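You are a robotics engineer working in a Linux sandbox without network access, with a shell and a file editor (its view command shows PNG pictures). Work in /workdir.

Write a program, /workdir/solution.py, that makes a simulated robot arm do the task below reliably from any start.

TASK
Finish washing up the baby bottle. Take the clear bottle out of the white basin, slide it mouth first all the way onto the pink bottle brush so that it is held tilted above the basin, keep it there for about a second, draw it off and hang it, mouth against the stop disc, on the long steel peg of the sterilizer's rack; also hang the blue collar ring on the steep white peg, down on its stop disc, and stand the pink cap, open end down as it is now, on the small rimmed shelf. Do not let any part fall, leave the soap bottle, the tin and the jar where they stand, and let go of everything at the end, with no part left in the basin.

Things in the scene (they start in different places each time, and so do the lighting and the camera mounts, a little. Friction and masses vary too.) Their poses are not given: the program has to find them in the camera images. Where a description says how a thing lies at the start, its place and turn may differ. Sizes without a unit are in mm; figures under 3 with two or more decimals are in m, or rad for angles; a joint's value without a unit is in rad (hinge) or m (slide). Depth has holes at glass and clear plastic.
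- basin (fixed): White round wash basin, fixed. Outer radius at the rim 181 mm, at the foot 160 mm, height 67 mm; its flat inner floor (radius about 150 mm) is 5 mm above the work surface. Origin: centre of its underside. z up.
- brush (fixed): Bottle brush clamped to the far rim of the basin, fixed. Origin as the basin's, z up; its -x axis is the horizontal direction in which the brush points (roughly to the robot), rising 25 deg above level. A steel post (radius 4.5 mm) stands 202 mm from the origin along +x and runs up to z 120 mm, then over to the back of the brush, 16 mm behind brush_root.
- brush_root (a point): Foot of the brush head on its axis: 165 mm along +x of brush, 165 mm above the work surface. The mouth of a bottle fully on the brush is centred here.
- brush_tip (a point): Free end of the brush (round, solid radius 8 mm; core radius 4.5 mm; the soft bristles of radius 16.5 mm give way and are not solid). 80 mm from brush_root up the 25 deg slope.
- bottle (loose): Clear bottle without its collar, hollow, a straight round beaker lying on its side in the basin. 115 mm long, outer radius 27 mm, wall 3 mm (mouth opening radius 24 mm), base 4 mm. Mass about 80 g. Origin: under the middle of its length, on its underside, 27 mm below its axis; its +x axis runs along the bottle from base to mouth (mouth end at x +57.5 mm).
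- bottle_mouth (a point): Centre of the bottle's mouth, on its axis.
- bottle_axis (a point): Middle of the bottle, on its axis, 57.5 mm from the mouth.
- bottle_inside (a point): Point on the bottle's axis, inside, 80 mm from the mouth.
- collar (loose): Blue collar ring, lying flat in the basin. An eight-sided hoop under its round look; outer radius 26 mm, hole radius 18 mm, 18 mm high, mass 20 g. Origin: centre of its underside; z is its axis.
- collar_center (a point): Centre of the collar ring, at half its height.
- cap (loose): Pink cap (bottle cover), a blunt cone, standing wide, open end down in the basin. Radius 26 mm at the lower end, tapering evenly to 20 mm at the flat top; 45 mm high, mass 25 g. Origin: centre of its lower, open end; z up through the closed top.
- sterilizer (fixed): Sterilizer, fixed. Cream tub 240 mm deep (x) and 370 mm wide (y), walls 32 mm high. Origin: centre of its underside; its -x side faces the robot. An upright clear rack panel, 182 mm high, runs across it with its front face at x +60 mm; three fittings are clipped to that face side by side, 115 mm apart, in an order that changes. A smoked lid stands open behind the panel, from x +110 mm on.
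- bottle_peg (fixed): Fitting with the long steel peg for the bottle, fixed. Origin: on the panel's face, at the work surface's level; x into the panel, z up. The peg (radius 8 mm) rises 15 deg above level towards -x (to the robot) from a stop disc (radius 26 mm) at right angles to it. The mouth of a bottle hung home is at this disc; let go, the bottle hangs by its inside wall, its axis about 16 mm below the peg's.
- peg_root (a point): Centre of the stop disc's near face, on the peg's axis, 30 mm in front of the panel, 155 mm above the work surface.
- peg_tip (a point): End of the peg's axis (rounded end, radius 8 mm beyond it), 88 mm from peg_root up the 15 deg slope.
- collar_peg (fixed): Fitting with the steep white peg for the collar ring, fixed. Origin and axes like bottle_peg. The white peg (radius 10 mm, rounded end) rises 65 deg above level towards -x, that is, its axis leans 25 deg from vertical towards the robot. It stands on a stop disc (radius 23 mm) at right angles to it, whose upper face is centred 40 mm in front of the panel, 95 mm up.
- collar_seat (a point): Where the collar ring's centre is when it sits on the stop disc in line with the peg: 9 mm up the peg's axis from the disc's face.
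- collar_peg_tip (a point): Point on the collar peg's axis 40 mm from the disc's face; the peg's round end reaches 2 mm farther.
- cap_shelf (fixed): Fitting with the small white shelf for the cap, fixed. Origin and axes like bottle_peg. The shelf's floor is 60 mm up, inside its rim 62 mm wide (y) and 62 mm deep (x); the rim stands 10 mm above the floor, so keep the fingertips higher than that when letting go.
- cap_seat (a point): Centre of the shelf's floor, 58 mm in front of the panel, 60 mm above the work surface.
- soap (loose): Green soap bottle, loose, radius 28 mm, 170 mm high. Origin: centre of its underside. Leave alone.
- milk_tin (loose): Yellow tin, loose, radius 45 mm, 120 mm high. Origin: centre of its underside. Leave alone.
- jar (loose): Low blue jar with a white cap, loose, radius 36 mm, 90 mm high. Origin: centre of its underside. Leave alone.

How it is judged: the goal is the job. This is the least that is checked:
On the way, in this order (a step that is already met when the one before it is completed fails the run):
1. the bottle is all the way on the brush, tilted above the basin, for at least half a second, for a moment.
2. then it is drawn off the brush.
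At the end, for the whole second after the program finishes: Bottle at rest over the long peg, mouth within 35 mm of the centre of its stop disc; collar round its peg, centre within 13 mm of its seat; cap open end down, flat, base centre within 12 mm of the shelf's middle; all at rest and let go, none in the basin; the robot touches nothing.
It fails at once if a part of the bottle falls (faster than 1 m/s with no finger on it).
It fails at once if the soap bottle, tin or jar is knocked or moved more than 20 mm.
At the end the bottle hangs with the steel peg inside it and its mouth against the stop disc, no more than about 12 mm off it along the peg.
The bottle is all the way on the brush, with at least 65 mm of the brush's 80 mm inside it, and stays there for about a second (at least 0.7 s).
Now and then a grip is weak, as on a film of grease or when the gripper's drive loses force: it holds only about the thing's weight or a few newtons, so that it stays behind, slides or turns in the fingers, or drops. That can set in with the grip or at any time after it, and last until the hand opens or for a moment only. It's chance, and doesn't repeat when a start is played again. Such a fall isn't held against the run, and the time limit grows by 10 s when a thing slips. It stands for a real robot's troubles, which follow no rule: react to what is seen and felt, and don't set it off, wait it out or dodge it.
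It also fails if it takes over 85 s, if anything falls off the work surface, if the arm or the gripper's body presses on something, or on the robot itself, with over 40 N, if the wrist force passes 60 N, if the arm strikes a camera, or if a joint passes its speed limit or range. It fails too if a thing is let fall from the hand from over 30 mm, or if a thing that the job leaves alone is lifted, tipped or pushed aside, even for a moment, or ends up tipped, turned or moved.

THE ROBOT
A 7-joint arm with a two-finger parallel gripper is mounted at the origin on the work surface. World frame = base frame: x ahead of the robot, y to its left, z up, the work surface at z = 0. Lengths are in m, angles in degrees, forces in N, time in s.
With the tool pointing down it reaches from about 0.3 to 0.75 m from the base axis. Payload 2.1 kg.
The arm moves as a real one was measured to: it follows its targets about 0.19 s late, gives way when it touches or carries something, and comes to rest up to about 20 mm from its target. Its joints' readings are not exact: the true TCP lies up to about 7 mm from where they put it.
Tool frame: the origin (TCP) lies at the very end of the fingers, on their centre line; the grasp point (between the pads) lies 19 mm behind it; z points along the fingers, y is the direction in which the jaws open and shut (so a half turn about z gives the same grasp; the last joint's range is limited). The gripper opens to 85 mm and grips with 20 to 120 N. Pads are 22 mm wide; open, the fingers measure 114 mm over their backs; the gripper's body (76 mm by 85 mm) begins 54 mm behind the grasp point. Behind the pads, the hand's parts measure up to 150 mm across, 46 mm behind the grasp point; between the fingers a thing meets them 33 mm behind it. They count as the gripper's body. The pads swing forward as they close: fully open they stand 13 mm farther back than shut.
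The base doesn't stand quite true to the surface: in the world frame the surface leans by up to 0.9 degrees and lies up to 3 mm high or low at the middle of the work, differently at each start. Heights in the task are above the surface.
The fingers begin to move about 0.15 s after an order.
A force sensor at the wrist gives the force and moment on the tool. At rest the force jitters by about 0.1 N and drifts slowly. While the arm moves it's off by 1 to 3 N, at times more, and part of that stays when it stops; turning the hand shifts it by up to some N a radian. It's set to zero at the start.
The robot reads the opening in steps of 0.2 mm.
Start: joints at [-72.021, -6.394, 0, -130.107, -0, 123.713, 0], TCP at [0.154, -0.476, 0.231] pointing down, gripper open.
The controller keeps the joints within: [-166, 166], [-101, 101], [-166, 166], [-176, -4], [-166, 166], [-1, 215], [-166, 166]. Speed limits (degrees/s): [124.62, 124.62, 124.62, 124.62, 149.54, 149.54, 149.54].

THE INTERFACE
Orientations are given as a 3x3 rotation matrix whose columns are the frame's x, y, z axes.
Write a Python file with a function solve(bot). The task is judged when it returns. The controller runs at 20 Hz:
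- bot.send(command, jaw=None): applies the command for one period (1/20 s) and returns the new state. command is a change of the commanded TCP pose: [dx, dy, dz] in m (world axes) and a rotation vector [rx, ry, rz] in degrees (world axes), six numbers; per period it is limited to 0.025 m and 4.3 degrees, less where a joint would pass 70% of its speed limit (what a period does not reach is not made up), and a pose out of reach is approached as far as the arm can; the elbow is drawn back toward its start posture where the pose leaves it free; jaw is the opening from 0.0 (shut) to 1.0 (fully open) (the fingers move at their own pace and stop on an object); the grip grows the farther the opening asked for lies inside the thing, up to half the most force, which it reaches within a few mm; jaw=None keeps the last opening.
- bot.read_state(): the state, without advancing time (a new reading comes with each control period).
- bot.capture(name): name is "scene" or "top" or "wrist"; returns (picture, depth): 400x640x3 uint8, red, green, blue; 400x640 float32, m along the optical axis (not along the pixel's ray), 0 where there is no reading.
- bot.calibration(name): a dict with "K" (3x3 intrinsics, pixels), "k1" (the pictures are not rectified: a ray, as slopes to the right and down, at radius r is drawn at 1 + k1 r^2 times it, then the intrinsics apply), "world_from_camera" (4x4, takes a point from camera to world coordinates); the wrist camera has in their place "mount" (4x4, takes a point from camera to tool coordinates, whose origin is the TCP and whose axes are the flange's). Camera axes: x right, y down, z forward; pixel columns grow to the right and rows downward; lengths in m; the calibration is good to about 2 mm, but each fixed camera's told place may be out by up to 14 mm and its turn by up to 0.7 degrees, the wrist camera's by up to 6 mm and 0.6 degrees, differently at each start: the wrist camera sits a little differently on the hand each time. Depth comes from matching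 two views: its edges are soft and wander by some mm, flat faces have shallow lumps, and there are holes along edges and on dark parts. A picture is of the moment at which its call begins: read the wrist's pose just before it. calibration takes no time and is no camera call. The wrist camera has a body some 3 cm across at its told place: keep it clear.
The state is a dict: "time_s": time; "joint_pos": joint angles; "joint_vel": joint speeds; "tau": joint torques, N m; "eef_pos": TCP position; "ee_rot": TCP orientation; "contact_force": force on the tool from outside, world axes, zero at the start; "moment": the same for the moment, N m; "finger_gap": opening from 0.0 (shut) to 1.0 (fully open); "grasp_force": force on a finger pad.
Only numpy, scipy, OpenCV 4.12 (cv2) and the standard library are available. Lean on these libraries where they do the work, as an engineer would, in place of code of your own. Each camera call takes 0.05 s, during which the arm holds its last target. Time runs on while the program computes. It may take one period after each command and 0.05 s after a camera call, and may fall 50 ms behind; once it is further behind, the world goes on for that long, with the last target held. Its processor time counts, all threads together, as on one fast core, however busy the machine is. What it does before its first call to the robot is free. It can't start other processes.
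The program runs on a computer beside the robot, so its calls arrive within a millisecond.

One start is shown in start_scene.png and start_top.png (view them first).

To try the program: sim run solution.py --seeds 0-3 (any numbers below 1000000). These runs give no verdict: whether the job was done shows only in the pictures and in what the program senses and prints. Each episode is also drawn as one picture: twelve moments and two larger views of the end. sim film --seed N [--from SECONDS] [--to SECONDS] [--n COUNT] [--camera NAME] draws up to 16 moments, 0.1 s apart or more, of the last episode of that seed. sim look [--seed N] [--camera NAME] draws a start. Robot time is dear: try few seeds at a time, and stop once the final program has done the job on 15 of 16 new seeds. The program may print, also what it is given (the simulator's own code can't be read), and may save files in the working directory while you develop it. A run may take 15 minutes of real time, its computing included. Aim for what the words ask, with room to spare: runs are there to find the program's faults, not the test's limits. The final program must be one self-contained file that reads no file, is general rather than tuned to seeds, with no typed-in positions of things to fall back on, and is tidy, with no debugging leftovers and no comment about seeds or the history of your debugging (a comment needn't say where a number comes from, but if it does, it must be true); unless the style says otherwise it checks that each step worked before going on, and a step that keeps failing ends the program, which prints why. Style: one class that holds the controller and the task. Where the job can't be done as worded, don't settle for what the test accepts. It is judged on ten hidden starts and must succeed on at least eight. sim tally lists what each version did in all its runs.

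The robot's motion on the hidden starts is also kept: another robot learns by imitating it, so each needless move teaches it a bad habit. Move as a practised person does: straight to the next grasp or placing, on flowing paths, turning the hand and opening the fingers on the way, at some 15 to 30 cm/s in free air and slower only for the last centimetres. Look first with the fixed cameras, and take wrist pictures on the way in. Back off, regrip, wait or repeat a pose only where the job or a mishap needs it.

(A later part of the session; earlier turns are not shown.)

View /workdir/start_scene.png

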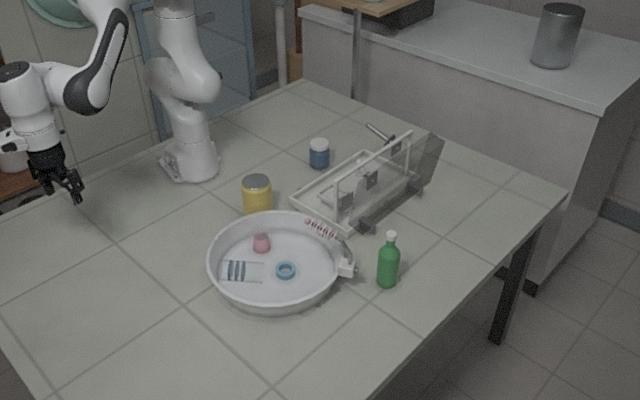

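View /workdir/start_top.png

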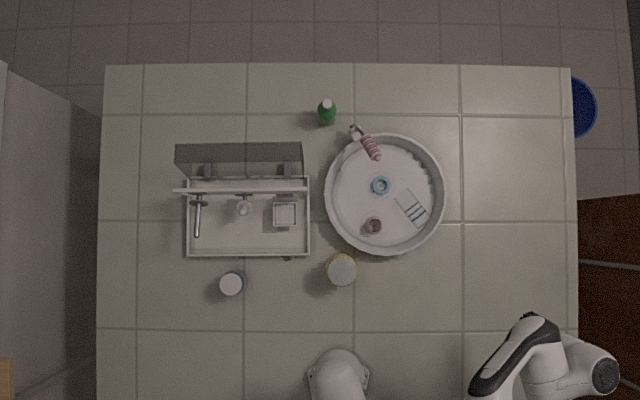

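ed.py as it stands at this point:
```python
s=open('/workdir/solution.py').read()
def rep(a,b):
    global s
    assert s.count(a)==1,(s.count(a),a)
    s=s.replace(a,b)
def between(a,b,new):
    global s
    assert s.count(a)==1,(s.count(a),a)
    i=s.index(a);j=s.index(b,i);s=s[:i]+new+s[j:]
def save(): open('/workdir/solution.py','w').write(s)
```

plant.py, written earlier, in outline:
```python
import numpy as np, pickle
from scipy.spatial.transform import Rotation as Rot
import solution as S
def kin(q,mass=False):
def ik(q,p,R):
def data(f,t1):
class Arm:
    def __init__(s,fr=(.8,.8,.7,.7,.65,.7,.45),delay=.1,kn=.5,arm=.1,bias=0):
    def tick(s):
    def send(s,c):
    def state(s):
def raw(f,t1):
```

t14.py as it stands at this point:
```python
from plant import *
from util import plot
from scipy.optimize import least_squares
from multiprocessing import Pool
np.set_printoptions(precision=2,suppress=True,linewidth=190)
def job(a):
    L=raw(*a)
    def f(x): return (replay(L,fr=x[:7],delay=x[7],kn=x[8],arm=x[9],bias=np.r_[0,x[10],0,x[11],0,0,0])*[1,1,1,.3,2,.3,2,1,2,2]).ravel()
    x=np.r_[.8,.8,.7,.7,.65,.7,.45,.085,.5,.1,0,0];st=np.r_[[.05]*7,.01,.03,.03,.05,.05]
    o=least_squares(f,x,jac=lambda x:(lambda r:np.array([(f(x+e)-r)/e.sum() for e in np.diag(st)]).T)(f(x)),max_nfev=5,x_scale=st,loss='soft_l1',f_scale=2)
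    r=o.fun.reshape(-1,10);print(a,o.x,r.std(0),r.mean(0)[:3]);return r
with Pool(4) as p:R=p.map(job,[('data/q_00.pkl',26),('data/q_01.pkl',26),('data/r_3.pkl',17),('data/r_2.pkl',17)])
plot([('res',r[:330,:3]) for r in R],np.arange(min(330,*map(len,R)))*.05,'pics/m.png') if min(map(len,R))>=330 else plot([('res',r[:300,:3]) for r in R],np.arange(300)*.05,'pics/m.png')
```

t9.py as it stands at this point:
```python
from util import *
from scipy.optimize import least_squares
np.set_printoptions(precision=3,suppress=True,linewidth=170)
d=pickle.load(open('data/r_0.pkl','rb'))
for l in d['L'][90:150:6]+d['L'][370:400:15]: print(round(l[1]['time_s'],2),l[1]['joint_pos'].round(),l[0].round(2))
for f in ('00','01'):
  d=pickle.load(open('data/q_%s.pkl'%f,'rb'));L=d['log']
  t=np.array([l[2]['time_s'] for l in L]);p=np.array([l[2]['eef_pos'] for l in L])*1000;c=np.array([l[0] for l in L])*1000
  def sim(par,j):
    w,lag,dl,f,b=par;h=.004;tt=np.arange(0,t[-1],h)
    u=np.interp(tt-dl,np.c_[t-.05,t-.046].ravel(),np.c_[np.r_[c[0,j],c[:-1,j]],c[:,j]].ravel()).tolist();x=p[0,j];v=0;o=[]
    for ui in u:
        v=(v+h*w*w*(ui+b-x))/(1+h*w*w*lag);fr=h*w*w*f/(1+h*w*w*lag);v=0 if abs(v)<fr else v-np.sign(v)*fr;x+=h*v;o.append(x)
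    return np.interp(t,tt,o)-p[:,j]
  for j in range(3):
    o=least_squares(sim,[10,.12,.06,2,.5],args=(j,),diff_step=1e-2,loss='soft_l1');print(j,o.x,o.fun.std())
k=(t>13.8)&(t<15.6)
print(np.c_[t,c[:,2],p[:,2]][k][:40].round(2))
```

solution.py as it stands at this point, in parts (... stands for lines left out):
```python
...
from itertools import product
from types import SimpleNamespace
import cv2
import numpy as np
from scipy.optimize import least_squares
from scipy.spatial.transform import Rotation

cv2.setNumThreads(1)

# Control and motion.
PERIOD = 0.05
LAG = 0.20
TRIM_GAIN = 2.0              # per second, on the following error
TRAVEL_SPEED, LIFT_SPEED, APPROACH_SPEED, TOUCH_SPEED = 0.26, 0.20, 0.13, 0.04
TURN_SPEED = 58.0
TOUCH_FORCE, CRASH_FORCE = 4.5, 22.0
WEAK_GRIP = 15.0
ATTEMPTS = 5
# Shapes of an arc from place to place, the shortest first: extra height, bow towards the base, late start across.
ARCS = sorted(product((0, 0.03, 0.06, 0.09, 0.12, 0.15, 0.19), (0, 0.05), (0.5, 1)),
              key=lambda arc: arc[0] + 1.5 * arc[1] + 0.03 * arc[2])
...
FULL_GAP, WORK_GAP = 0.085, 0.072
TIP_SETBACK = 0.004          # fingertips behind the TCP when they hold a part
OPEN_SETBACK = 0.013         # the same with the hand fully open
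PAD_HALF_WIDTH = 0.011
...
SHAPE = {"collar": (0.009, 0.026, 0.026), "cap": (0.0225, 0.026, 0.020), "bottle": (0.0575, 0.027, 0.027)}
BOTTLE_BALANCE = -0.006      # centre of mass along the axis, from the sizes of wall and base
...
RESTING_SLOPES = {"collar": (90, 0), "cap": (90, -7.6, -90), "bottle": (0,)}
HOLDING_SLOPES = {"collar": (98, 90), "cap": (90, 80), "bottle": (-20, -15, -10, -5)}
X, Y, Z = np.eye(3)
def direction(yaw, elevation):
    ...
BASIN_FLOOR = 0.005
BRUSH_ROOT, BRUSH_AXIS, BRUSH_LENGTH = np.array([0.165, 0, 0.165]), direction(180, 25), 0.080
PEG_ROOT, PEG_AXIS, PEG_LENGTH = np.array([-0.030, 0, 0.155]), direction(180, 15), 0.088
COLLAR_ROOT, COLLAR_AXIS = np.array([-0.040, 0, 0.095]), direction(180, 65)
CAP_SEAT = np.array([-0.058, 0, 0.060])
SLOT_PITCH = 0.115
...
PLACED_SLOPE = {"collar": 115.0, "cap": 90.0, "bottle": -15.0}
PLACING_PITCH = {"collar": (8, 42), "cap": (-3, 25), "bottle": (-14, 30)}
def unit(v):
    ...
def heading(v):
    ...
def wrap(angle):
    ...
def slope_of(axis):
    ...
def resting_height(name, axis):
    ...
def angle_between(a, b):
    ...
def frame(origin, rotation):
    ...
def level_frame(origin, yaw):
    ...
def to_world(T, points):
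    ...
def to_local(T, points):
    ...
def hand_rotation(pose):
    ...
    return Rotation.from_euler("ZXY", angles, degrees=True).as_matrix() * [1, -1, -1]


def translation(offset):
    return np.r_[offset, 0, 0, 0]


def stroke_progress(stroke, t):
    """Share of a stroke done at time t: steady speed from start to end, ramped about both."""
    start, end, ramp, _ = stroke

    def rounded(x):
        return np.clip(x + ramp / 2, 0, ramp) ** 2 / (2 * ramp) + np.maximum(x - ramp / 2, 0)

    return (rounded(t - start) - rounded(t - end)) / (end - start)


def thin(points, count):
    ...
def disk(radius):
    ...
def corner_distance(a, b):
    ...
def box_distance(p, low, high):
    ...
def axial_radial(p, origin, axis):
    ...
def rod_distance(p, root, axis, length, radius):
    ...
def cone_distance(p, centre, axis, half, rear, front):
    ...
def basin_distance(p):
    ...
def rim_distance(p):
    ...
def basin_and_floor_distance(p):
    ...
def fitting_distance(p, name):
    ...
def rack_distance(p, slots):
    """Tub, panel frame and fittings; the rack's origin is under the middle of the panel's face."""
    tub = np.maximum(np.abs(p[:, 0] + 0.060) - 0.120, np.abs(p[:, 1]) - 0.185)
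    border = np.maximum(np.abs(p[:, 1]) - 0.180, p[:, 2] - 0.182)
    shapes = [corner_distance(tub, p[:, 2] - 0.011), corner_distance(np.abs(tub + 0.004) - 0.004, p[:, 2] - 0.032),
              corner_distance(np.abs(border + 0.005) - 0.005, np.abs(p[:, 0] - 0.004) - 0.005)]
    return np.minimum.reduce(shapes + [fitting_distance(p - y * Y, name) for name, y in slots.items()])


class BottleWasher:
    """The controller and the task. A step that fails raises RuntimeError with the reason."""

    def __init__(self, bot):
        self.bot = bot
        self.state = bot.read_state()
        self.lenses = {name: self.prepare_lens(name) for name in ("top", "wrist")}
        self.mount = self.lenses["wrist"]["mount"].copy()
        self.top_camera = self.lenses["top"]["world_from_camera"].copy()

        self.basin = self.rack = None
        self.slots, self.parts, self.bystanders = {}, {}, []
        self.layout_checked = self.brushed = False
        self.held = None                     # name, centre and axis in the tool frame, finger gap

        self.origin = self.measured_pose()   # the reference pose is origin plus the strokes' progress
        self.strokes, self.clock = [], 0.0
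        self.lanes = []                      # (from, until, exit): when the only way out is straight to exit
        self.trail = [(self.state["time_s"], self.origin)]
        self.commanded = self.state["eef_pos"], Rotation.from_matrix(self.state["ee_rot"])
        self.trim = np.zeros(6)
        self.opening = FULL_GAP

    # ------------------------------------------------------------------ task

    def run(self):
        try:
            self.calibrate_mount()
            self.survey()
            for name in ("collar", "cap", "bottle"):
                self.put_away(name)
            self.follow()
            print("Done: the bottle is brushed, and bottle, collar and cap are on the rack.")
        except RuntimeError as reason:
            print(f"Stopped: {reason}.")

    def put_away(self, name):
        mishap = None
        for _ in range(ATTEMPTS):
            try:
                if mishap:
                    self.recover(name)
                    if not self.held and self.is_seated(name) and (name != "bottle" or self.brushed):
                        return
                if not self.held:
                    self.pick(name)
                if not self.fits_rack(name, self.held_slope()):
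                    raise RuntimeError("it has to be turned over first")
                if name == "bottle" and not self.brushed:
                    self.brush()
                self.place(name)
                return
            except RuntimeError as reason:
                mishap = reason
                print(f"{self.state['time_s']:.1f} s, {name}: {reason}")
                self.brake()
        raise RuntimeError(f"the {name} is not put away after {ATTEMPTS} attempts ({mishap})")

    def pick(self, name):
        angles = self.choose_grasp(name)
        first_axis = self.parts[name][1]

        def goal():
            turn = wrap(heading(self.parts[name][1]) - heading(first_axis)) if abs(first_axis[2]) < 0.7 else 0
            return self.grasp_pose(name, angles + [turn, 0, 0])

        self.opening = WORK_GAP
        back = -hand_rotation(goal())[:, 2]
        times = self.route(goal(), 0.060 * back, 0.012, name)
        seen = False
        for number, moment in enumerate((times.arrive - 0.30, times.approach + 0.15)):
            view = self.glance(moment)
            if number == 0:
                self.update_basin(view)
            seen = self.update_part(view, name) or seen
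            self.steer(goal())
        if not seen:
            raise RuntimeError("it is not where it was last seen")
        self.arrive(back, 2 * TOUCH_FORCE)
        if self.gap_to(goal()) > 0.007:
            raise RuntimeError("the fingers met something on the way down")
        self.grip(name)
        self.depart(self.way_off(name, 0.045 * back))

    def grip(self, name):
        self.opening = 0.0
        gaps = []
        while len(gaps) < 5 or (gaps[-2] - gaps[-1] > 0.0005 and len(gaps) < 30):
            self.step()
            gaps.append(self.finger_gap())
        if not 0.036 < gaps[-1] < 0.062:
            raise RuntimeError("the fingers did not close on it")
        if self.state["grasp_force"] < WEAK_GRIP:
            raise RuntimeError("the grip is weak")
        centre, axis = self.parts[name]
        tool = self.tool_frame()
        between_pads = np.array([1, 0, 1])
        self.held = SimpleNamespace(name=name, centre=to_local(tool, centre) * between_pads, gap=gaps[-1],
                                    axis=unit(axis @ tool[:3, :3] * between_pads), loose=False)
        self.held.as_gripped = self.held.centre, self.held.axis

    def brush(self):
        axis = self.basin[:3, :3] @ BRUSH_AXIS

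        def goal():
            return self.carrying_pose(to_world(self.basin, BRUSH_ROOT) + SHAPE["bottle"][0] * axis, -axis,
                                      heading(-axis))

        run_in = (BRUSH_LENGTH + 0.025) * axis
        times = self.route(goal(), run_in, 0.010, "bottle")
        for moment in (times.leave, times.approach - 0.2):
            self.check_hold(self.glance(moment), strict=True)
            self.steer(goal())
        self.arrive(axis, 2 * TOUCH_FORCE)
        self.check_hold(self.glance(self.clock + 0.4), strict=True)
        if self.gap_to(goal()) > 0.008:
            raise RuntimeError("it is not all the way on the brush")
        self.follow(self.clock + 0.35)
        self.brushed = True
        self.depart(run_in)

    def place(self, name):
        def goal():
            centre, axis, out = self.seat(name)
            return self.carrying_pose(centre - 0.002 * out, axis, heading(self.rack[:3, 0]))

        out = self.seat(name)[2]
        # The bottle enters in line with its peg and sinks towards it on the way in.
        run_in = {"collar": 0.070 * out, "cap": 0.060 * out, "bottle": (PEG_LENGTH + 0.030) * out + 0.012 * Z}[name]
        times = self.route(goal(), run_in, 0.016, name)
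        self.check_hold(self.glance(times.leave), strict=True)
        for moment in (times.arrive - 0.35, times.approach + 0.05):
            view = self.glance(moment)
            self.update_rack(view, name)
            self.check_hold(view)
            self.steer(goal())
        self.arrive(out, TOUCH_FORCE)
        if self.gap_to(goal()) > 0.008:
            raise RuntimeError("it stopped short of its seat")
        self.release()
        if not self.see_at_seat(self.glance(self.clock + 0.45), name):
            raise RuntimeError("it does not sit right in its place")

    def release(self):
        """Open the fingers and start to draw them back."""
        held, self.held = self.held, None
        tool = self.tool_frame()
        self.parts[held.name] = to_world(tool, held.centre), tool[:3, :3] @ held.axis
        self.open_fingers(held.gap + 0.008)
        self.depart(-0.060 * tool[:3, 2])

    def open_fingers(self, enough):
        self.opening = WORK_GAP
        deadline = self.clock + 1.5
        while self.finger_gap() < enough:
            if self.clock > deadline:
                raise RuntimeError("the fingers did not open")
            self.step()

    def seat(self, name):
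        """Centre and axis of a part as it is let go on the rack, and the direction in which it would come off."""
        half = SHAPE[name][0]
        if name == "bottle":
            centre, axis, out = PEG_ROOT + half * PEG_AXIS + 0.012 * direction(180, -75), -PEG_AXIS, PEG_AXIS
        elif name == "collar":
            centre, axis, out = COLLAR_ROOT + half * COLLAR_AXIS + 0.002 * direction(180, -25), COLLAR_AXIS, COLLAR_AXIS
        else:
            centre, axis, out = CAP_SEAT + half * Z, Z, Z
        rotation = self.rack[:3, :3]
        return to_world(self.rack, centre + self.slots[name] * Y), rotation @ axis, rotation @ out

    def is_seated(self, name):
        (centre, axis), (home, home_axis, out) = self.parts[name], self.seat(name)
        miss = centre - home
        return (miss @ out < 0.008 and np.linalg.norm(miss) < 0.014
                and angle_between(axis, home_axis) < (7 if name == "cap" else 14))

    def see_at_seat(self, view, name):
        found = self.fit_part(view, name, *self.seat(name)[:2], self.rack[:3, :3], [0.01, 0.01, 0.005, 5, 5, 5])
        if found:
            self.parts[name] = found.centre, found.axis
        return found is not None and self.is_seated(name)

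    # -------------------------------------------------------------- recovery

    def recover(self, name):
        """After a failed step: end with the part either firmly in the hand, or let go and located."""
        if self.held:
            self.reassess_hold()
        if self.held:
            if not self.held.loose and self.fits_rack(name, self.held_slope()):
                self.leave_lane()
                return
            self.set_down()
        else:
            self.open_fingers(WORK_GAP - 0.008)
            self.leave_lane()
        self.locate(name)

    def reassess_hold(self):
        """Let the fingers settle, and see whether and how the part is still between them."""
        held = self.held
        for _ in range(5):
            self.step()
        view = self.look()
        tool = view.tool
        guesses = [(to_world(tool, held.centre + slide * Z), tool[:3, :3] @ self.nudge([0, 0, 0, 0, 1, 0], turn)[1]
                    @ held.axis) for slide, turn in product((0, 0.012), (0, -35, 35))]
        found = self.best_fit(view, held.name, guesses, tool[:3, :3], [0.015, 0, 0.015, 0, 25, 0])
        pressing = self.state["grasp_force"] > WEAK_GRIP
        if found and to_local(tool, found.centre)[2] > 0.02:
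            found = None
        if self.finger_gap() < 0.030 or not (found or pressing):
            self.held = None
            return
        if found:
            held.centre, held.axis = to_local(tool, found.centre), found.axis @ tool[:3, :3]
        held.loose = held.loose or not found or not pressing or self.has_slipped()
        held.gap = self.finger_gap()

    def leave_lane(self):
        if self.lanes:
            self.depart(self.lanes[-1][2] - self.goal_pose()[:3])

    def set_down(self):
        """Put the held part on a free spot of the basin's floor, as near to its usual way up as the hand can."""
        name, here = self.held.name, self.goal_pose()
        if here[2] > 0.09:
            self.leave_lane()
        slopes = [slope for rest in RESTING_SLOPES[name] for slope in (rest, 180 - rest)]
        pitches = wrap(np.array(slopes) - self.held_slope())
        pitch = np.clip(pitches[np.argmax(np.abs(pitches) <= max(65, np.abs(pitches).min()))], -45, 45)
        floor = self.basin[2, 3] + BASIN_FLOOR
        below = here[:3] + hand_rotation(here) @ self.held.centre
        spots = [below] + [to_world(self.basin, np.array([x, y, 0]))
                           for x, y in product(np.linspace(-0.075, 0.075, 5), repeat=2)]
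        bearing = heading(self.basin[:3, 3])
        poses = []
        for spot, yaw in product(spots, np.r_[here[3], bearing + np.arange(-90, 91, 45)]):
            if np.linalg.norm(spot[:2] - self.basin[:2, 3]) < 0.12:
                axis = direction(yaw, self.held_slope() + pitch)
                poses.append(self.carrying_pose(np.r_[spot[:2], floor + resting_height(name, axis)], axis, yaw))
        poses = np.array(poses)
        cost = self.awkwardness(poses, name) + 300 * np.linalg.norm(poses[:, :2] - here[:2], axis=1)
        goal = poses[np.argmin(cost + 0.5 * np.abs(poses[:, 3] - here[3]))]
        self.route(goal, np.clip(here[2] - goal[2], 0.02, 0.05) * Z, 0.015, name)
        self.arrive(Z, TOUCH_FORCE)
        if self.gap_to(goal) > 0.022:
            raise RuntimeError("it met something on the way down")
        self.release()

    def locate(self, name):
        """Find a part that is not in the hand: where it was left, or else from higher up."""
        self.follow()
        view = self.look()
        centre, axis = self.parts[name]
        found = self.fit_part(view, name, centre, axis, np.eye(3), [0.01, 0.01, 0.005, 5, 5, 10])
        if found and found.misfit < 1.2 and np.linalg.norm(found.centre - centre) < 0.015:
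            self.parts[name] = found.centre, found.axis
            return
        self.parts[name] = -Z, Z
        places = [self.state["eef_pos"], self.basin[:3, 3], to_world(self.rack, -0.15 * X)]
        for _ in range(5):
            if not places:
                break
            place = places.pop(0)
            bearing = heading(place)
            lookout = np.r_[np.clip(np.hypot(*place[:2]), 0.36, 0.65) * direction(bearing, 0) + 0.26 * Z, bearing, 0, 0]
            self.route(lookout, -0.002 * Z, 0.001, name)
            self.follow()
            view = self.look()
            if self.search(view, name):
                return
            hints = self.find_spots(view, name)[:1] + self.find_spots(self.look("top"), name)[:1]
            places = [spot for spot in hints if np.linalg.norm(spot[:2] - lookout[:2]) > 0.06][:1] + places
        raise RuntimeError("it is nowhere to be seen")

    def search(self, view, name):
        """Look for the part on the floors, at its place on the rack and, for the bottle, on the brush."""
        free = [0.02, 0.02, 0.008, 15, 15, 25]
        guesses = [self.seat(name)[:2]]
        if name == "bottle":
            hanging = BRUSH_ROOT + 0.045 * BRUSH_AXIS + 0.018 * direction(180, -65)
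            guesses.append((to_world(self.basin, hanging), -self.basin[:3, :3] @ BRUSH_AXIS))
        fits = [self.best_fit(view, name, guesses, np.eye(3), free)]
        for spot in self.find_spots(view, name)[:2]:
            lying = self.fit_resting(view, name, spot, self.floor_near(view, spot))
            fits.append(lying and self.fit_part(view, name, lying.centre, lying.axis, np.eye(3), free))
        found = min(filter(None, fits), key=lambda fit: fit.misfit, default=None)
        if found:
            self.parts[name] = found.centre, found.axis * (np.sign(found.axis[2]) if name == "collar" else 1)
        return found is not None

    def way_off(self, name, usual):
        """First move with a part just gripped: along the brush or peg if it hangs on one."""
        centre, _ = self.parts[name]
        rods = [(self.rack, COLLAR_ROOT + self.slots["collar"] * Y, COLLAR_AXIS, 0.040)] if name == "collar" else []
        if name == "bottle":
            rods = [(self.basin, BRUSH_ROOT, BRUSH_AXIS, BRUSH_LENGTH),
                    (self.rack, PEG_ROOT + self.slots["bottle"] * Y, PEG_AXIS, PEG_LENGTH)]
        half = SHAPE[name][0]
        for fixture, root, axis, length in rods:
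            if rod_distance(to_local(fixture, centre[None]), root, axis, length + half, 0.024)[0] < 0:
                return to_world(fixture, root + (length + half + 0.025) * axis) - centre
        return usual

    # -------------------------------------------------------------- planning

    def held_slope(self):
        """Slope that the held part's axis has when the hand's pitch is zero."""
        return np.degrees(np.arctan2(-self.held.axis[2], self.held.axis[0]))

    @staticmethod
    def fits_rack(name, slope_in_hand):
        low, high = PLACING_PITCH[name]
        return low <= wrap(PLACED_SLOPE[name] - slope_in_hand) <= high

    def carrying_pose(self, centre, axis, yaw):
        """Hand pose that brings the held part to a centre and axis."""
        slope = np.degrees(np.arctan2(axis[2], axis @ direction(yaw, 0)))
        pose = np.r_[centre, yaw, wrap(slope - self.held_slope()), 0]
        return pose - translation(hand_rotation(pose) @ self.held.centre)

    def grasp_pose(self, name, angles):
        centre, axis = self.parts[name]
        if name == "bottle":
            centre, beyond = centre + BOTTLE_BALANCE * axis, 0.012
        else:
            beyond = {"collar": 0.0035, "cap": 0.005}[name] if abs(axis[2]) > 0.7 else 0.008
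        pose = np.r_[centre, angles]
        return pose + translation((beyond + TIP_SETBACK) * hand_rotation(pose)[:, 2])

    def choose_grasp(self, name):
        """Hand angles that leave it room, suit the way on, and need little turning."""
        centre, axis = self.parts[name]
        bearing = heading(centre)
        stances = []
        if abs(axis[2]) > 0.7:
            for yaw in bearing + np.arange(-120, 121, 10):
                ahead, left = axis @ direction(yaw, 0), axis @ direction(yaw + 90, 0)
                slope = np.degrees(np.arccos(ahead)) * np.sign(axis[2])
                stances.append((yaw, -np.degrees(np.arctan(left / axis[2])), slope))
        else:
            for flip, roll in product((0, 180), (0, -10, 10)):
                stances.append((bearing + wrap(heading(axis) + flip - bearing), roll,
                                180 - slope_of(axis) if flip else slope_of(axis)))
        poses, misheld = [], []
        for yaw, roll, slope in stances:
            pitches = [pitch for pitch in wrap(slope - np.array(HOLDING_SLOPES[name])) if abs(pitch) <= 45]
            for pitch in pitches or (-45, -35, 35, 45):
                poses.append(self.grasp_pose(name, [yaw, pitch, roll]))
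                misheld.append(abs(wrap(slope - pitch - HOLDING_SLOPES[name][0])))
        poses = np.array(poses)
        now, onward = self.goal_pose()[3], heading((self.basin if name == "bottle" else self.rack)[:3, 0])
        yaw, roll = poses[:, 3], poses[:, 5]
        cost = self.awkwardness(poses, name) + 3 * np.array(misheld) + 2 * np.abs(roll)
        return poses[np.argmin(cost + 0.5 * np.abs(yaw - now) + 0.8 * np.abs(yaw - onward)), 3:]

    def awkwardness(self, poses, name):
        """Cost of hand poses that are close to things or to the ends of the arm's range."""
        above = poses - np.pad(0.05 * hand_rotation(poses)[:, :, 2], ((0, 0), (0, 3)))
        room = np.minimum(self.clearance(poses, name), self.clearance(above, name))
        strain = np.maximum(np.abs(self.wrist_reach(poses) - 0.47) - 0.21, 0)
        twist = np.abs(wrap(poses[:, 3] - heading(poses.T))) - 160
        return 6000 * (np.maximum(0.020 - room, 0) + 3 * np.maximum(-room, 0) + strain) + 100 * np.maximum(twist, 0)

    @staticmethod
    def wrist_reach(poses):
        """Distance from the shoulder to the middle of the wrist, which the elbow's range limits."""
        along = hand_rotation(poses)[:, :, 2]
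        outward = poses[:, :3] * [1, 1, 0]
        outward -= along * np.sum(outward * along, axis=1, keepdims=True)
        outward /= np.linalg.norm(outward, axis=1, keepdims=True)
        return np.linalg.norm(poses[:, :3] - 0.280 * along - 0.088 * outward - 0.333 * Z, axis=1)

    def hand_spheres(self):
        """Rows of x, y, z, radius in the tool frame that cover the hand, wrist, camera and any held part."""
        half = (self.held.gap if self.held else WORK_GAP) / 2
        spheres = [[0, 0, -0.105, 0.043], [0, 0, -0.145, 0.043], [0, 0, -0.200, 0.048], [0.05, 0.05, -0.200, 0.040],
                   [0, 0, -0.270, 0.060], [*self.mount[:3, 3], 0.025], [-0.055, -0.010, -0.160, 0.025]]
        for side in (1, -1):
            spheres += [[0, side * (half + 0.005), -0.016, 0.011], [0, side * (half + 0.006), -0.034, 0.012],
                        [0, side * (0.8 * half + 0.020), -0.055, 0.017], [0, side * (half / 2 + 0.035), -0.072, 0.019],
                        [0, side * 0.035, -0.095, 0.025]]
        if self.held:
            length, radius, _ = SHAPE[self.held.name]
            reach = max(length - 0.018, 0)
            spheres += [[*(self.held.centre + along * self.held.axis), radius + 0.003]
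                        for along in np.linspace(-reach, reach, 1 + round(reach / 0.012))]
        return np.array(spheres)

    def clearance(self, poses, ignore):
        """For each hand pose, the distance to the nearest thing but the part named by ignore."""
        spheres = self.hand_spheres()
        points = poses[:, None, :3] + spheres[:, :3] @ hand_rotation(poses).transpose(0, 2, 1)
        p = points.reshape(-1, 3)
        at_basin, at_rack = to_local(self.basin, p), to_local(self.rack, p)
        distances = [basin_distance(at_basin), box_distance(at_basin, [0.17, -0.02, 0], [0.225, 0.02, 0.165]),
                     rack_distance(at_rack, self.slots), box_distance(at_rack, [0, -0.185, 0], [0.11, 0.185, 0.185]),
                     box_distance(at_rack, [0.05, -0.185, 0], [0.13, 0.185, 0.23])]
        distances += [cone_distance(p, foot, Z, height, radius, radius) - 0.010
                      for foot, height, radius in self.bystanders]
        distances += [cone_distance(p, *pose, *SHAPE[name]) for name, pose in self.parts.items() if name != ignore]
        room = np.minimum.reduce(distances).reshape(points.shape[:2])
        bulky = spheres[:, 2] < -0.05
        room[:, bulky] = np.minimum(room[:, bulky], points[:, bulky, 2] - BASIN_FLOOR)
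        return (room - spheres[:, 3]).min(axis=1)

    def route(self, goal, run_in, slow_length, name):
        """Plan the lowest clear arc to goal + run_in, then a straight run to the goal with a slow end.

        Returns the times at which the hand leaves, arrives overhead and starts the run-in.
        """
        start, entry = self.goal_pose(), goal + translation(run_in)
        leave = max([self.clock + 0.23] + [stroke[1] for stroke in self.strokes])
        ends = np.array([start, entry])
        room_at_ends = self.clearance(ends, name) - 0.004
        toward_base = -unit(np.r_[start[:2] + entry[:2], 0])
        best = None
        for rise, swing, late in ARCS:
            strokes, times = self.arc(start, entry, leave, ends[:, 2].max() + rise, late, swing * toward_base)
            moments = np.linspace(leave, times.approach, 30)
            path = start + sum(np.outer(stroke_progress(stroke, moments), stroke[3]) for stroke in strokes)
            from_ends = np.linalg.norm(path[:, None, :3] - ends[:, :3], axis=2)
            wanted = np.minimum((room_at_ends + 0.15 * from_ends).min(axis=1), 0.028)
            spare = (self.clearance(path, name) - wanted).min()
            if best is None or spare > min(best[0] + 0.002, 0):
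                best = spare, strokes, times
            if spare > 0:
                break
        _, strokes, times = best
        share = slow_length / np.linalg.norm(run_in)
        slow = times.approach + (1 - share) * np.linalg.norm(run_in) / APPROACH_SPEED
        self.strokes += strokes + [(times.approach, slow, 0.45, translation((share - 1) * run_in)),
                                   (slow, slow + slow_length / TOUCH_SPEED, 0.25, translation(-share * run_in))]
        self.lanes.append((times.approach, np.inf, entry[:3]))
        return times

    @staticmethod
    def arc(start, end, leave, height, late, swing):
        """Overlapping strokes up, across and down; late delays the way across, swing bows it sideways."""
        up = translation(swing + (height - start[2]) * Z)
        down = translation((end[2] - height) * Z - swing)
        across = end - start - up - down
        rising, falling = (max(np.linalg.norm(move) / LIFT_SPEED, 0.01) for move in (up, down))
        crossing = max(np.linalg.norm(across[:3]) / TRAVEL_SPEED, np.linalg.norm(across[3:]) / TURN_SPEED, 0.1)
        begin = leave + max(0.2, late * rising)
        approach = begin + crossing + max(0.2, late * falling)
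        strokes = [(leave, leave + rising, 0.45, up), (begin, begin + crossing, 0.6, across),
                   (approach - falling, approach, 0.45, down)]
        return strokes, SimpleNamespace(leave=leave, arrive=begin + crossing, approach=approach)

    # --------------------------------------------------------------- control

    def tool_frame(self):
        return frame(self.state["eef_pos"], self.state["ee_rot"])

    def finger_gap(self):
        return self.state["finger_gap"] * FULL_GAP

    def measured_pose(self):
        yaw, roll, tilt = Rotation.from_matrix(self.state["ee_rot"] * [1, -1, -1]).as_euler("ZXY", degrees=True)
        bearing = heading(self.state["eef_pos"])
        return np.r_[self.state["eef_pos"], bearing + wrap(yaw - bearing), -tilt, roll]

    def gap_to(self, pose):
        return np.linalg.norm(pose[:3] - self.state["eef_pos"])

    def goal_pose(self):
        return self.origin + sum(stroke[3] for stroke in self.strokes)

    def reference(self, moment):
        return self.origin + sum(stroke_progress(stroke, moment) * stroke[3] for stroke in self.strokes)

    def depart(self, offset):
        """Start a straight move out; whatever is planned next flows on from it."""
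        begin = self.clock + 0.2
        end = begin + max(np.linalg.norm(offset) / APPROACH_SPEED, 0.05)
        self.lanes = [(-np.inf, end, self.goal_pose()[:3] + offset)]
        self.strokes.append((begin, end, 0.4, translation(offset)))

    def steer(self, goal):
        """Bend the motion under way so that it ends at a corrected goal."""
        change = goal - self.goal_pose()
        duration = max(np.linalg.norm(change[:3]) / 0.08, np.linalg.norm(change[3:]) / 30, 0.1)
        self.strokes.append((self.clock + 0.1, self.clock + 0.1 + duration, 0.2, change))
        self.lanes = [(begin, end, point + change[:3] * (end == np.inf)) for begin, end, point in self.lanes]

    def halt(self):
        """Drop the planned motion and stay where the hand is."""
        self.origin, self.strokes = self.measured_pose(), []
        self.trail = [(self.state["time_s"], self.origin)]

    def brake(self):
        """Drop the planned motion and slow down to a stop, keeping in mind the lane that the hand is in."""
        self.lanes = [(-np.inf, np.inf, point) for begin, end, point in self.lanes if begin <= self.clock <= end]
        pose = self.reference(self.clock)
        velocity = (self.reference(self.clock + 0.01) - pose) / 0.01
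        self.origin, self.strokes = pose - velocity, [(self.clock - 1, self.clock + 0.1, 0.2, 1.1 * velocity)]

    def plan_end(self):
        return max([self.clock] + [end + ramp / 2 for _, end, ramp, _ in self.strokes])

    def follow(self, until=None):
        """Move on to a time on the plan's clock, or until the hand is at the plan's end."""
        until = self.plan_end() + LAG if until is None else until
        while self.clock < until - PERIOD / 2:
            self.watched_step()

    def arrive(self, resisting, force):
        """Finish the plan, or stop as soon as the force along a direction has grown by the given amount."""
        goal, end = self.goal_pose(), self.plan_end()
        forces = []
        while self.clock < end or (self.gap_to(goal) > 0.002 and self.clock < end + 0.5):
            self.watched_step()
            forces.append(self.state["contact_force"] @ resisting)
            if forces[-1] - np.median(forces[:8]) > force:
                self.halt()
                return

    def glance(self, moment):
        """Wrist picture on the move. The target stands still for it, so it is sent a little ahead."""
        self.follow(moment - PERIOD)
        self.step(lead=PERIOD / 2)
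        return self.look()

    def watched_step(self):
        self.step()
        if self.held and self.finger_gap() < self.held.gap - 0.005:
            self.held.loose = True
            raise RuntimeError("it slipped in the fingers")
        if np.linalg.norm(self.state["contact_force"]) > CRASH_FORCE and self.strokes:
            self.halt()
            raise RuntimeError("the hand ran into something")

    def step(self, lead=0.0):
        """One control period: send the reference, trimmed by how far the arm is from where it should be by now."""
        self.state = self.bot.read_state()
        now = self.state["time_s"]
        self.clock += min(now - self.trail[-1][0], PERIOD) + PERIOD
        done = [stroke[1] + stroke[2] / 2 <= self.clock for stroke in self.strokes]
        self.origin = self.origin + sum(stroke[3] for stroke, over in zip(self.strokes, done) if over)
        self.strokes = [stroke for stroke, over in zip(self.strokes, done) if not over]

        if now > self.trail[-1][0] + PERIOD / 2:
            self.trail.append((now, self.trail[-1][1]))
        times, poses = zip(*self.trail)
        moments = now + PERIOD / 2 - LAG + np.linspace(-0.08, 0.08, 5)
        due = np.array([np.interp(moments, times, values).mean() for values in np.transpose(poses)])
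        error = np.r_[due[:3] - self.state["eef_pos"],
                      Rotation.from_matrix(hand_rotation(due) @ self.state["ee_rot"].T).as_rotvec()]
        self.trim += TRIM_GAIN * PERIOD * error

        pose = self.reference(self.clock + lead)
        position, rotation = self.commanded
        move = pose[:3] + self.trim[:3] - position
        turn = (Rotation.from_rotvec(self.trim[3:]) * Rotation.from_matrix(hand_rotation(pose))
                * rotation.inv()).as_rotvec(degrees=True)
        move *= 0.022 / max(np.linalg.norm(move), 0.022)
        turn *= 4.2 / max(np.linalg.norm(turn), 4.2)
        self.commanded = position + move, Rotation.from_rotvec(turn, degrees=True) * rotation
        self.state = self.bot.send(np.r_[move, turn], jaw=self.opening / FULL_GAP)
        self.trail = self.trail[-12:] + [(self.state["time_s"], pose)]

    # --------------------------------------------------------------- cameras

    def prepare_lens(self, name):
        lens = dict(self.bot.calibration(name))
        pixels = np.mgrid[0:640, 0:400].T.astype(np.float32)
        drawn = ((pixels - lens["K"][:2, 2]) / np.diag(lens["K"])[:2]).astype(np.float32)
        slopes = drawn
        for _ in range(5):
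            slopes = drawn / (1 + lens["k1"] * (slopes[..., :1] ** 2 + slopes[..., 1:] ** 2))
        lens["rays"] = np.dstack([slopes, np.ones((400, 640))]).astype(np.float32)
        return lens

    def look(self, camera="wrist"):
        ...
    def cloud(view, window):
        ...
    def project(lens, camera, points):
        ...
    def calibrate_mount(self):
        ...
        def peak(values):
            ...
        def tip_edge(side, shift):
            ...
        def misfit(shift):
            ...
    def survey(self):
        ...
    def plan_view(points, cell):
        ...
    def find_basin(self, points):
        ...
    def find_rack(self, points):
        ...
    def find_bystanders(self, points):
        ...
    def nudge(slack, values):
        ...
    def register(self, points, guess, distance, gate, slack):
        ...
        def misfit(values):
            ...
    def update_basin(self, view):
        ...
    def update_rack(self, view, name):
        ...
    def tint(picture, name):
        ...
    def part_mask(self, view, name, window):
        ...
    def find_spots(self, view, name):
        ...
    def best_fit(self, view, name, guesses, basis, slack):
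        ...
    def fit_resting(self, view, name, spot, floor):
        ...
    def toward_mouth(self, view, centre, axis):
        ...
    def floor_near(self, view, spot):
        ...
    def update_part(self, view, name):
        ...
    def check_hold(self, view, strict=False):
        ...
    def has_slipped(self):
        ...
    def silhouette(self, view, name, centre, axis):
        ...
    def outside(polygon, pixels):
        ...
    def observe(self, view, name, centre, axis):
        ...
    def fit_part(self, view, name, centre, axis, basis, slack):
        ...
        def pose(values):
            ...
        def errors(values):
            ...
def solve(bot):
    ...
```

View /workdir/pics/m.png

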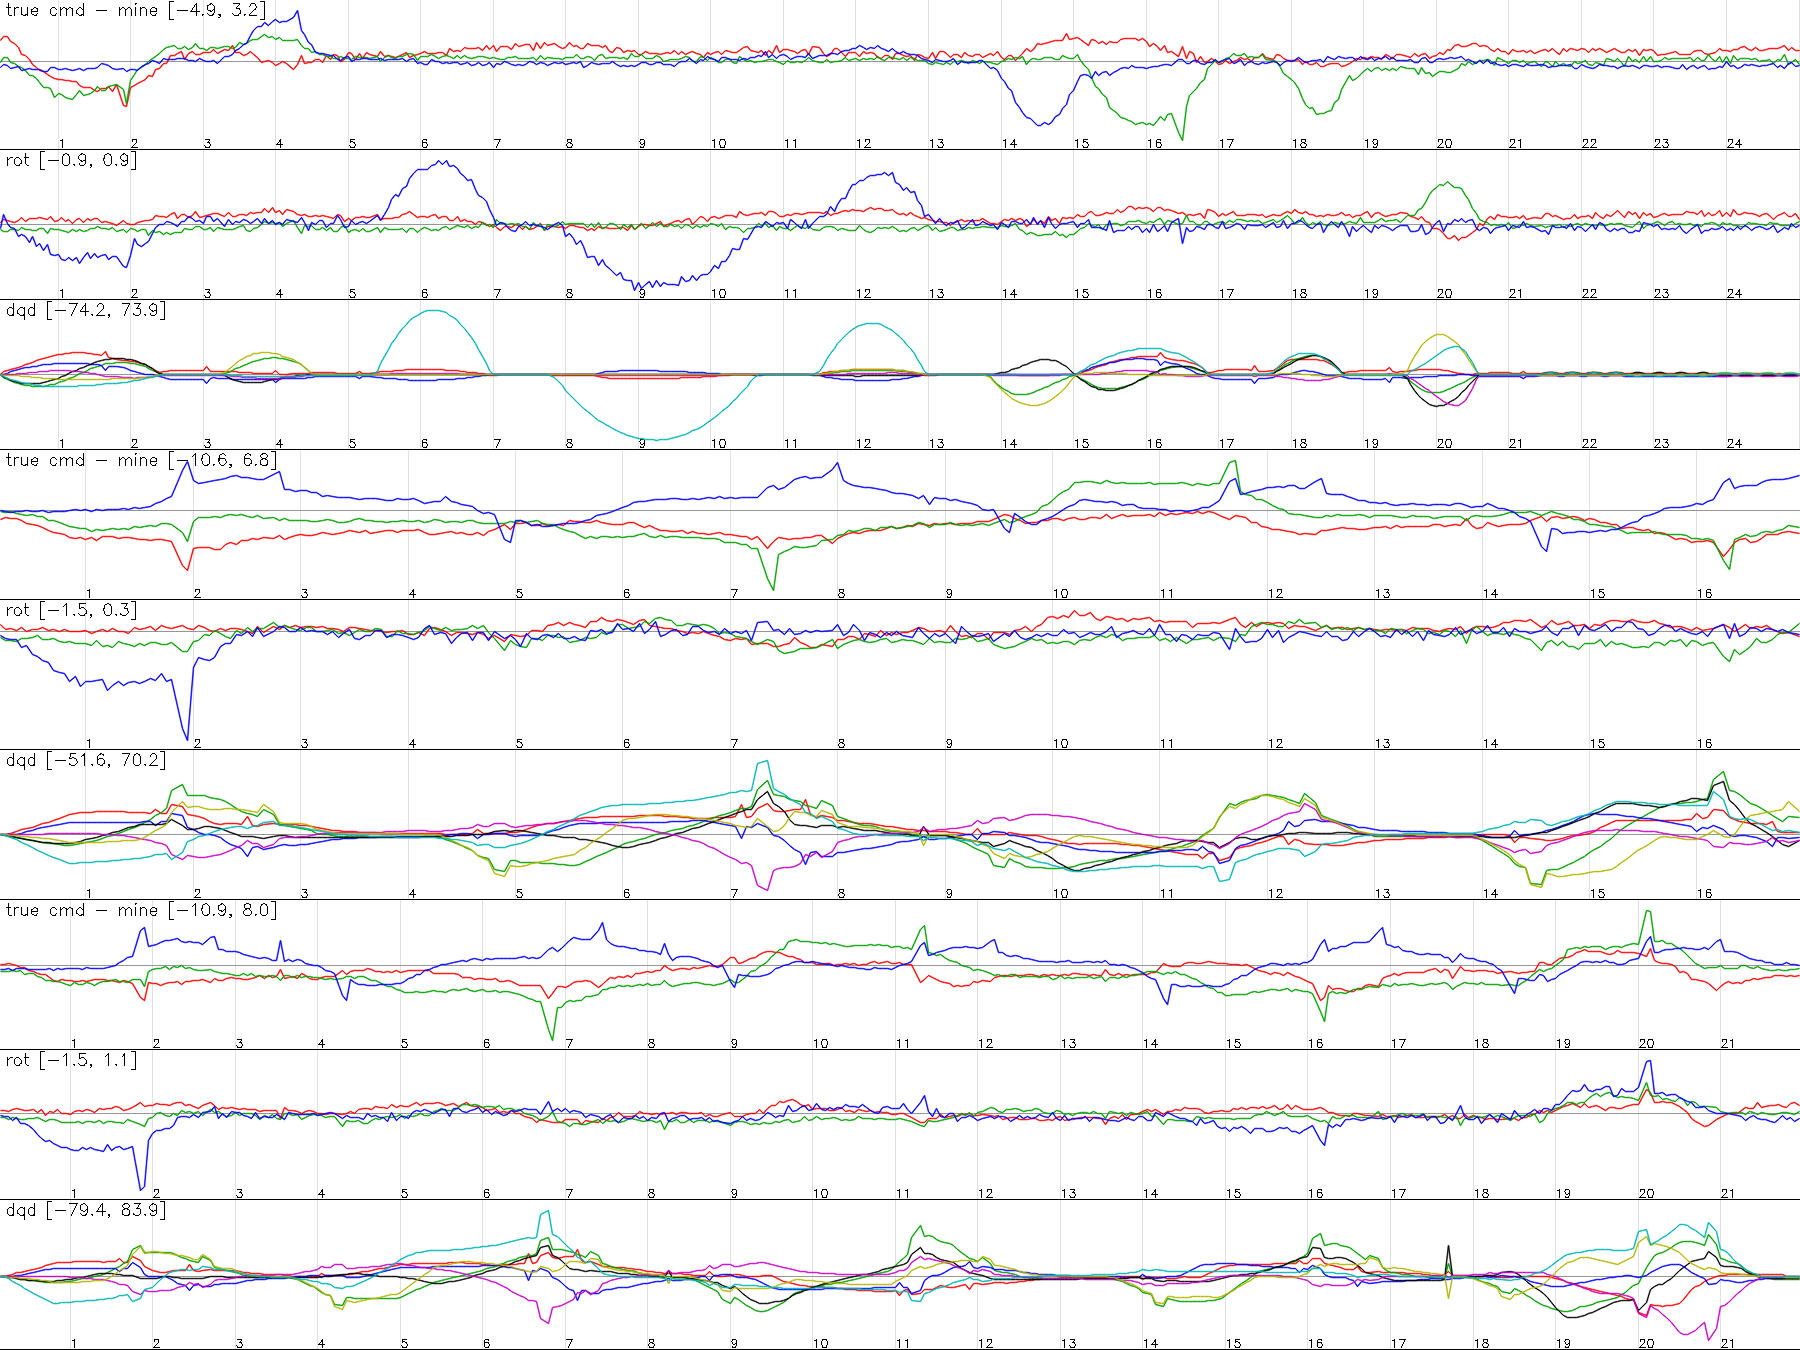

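```bash
cd /workdir; python3 - <<'E'
from ed import *
rep('LAG = 0.20\nTRIM_GAIN = 2.0              # per second, on the following error\n','''LAG = 0.11                   # delay that is left once the arm's damping is fed forward
TRIM_GAIN = 1.0              # per second, on the following error
UNSTICK_GAIN = 3.0           # per second: how fast an error leans a stuck joint against its friction
FRICTION_TRAVEL = np.radians(0.3)
INERTIA_LEAD = 0.008         # s^2
''')
rep('# Hand.\n','''# Arm: link geometry (a, d, alpha), and the give, damping and friction of its drives as identified from its torques.
LINKS = ((0, 0.333, 0), (0, 0, -90), (0, 0.316, 90), (0.0825, 0, 90), (-0.0825, 0.384, -90), (0, 0, 90), (0.088, 0, 90))
FLANGE, TOOL = 0.107, 0.280  # beyond the last joint
JOINT_SPEEDS = np.radians([124.62] * 4 + [149.54] * 3)
JOINT_STIFFNESS, JOINT_DAMPING = np.diag([40, 30, 50, 25, 35, 25, 10]), np.diag([4, 6, 5, 5, 3, 2, 1])
FLANGE_STIFFNESS, FLANGE_DAMPING = np.diag([400] * 3 + [15] * 3), np.diag([37] * 3 + [2] * 3)
JOINT_FRICTION = np.array([0.7, 0.7, 0.6, 0.65, 0.6, 0.6, 0.4])

# Hand.
''')
rep('def stroke_progress','''def pose_change(before, after):
    """Shift and rotation vector (rad) from one hand pose to another."""
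    return np.r_[after[:3] - before[:3], Rotation.from_matrix(hand_rotation(after) @ hand_rotation(before).T).as_rotvec()]


def jacobians(joints):
    """Jacobians of the TCP and of the flange."""
    link, axes, origins = np.eye(4), [], []
    for (a, d, alpha), angle in zip(LINKS, np.radians(joints)):
        ca, sa, c, s = np.cos(np.radians(alpha)), np.sin(np.radians(alpha)), np.cos(angle), np.sin(angle)
        link = link @ [[c, -s, 0, a], [s * ca, c * ca, -sa, -d * sa], [s * sa, c * sa, ca, d * ca], [0, 0, 0, 1]]
        axes.append(link[:3, 2])
        origins.append(link[:3, 3])
    return [np.hstack([np.cross(axes, origins[-1] + length * axes[-1] - np.array(origins)), axes]).T
            for length in (TOOL, FLANGE)]


def stroke_progress''')
rep('0.280 * along - 0.088 * outward - 0.333 * Z','TOOL * along - LINKS[6][0] * outward - LINKS[0][1] * Z')
rep('        self.trim = np.zeros(6)\n','        self.trim, self.leaning = np.zeros(6), np.zeros(7)\n')
between('    def step(self','    # --------------------------------------------------------------- cameras','''    def step(self, lead=0.0):
        """One control period: send the reference plus what it takes to make the arm keep to it."""
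        self.state = self.bot.read_state()
        now = self.state["time_s"]
        self.clock += min(now - self.trail[-1][0], PERIOD) + PERIOD
        moment = self.clock + lead
        before, pose, after = (self.reference(moment + dt) for dt in (-PERIOD, 0, PERIOD))
        behind, ahead = pose_change(before, pose), pose_change(pose, after)
        times, poses = zip(*self.trail)
        due = np.array([np.interp(now + PERIOD / 2 - LAG, times, values) for values in np.transpose(poses)])
        error = pose_change(self.measured_pose(), due)

        jacobian, flange = jacobians(self.state["joint_pos"])
        inverse = jacobian.T @ np.linalg.inv(jacobian @ jacobian.T + 1e-5 * np.eye(6))
        elbow_drift = (np.eye(7) - inverse @ jacobian) @ np.radians(self.state["joint_vel"])
        rates = inverse @ (behind + ahead) / (2 * PERIOD) + elbow_drift
        self.leaning = np.clip(self.leaning + (rates + UNSTICK_GAIN * inverse @ error) * PERIOD / FRICTION_TRAVEL, -1, 1)
        torque = (JOINT_DAMPING + flange.T @ FLANGE_DAMPING @ flange) @ rates + JOINT_FRICTION * self.leaning
        give = jacobian @ np.linalg.solve(JOINT_STIFFNESS + flange.T @ FLANGE_STIFFNESS @ flange, torque)
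        self.trim += TRIM_GAIN * PERIOD * error
        extra = give + self.trim + INERTIA_LEAD * (ahead - behind) / PERIOD ** 2

        # Stay inside the controller's limits, so that the commanded pose remains known.
        position, rotation = self.commanded
        wanted = Rotation.from_rotvec(extra[3:]) * Rotation.from_matrix(hand_rotation(pose))
        change = np.r_[pose[:3] + extra[:3] - position, (wanted * rotation.inv()).as_rotvec()]
        change /= max(1, np.linalg.norm(change[:3]) / 0.024, np.linalg.norm(change[3:]) / np.radians(4.2),
                      np.max(np.abs(inverse @ change) / (0.6 * JOINT_SPEEDS * PERIOD)))
        self.commanded = position + change[:3], Rotation.from_rotvec(change[3:]) * rotation
        self.state = self.bot.send(np.r_[change[:3], np.degrees(change[3:])], jaw=self.opening / FULL_GAP)
        self.trail = self.trail[-8:] + [(self.state["time_s"], self.reference(self.clock))]

        going = [stroke for stroke in self.strokes if stroke[1] + stroke[2] / 2 > self.clock - PERIOD]
        self.origin = self.goal_pose() - sum(stroke[3] for stroke in going)
        self.strokes = going

''')
save()
E
cat > t16.py <<'E'
from plant import *
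from scipy.optimize import minimize
Ls=[raw('data/q_00.pkl',26),raw('data/r_3.pkl',17),raw('data/r_0.pkl',30)]
def run(L,kn,cap):
    q=Q0.copy();o=[]
    for l in L:
        J=kin(q)[2];n=(np.eye(7)-np.linalg.pinv(J)@J)@(Q0-q)*kn*.05;n*=min(1,cap/max(np.abs(n).max(),1e-9));q=ik(q+n,l[0],l[1]);o.append(q)
    return np.degrees(np.array(o)[:-4])-np.array([l[2]['joint_pos'] for l in L[4:]])
for kn,cap in ((.3,9),(.5,9),(1,9),(2,9),(1,.005),(2,.005),(2,.01),(4,.01),(4,.003),(1,.01)):
    print(kn,cap,[np.abs(run(L,kn,cap)[:,2]).mean().round(1) for L in Ls])
E
export OMP_NUM_THREADS=1 OPENBLAS_NUM_THREADS=1; python3 t16.py
```

```text
0.3 9 [np.float64(24.7), np.float64(24.5), np.float64(34.7)]
0.5 9 [np.float64(24.8), np.float64(24.3), np.float64(34.6)]
1 9 [np.float64(25.0), np.float64(24.3), np.float64(34.3)]
2 9 [np.float64(25.1), np.float64(24.3), np.float64(25.5)]
1 0.005 [np.float64(24.9), np.float64(24.9), np.float64(35.4)]
2 0.005 [np.float64(24.9), np.float64(24.8), np.float64(35.4)]
2 0.01 [np.float64(25.1), np.float64(24.4), np.float64(27.3)]
4 0.01 [np.float64(25.1), np.float64(24.5), np.float64(27.6)]
4 0.003 [np.float64(24.8), np.float64(24.9), np.float64(34.8)]
1 0.01 [np.float64(25.0), np.float64(24.4), np.float64(35.5)]
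```

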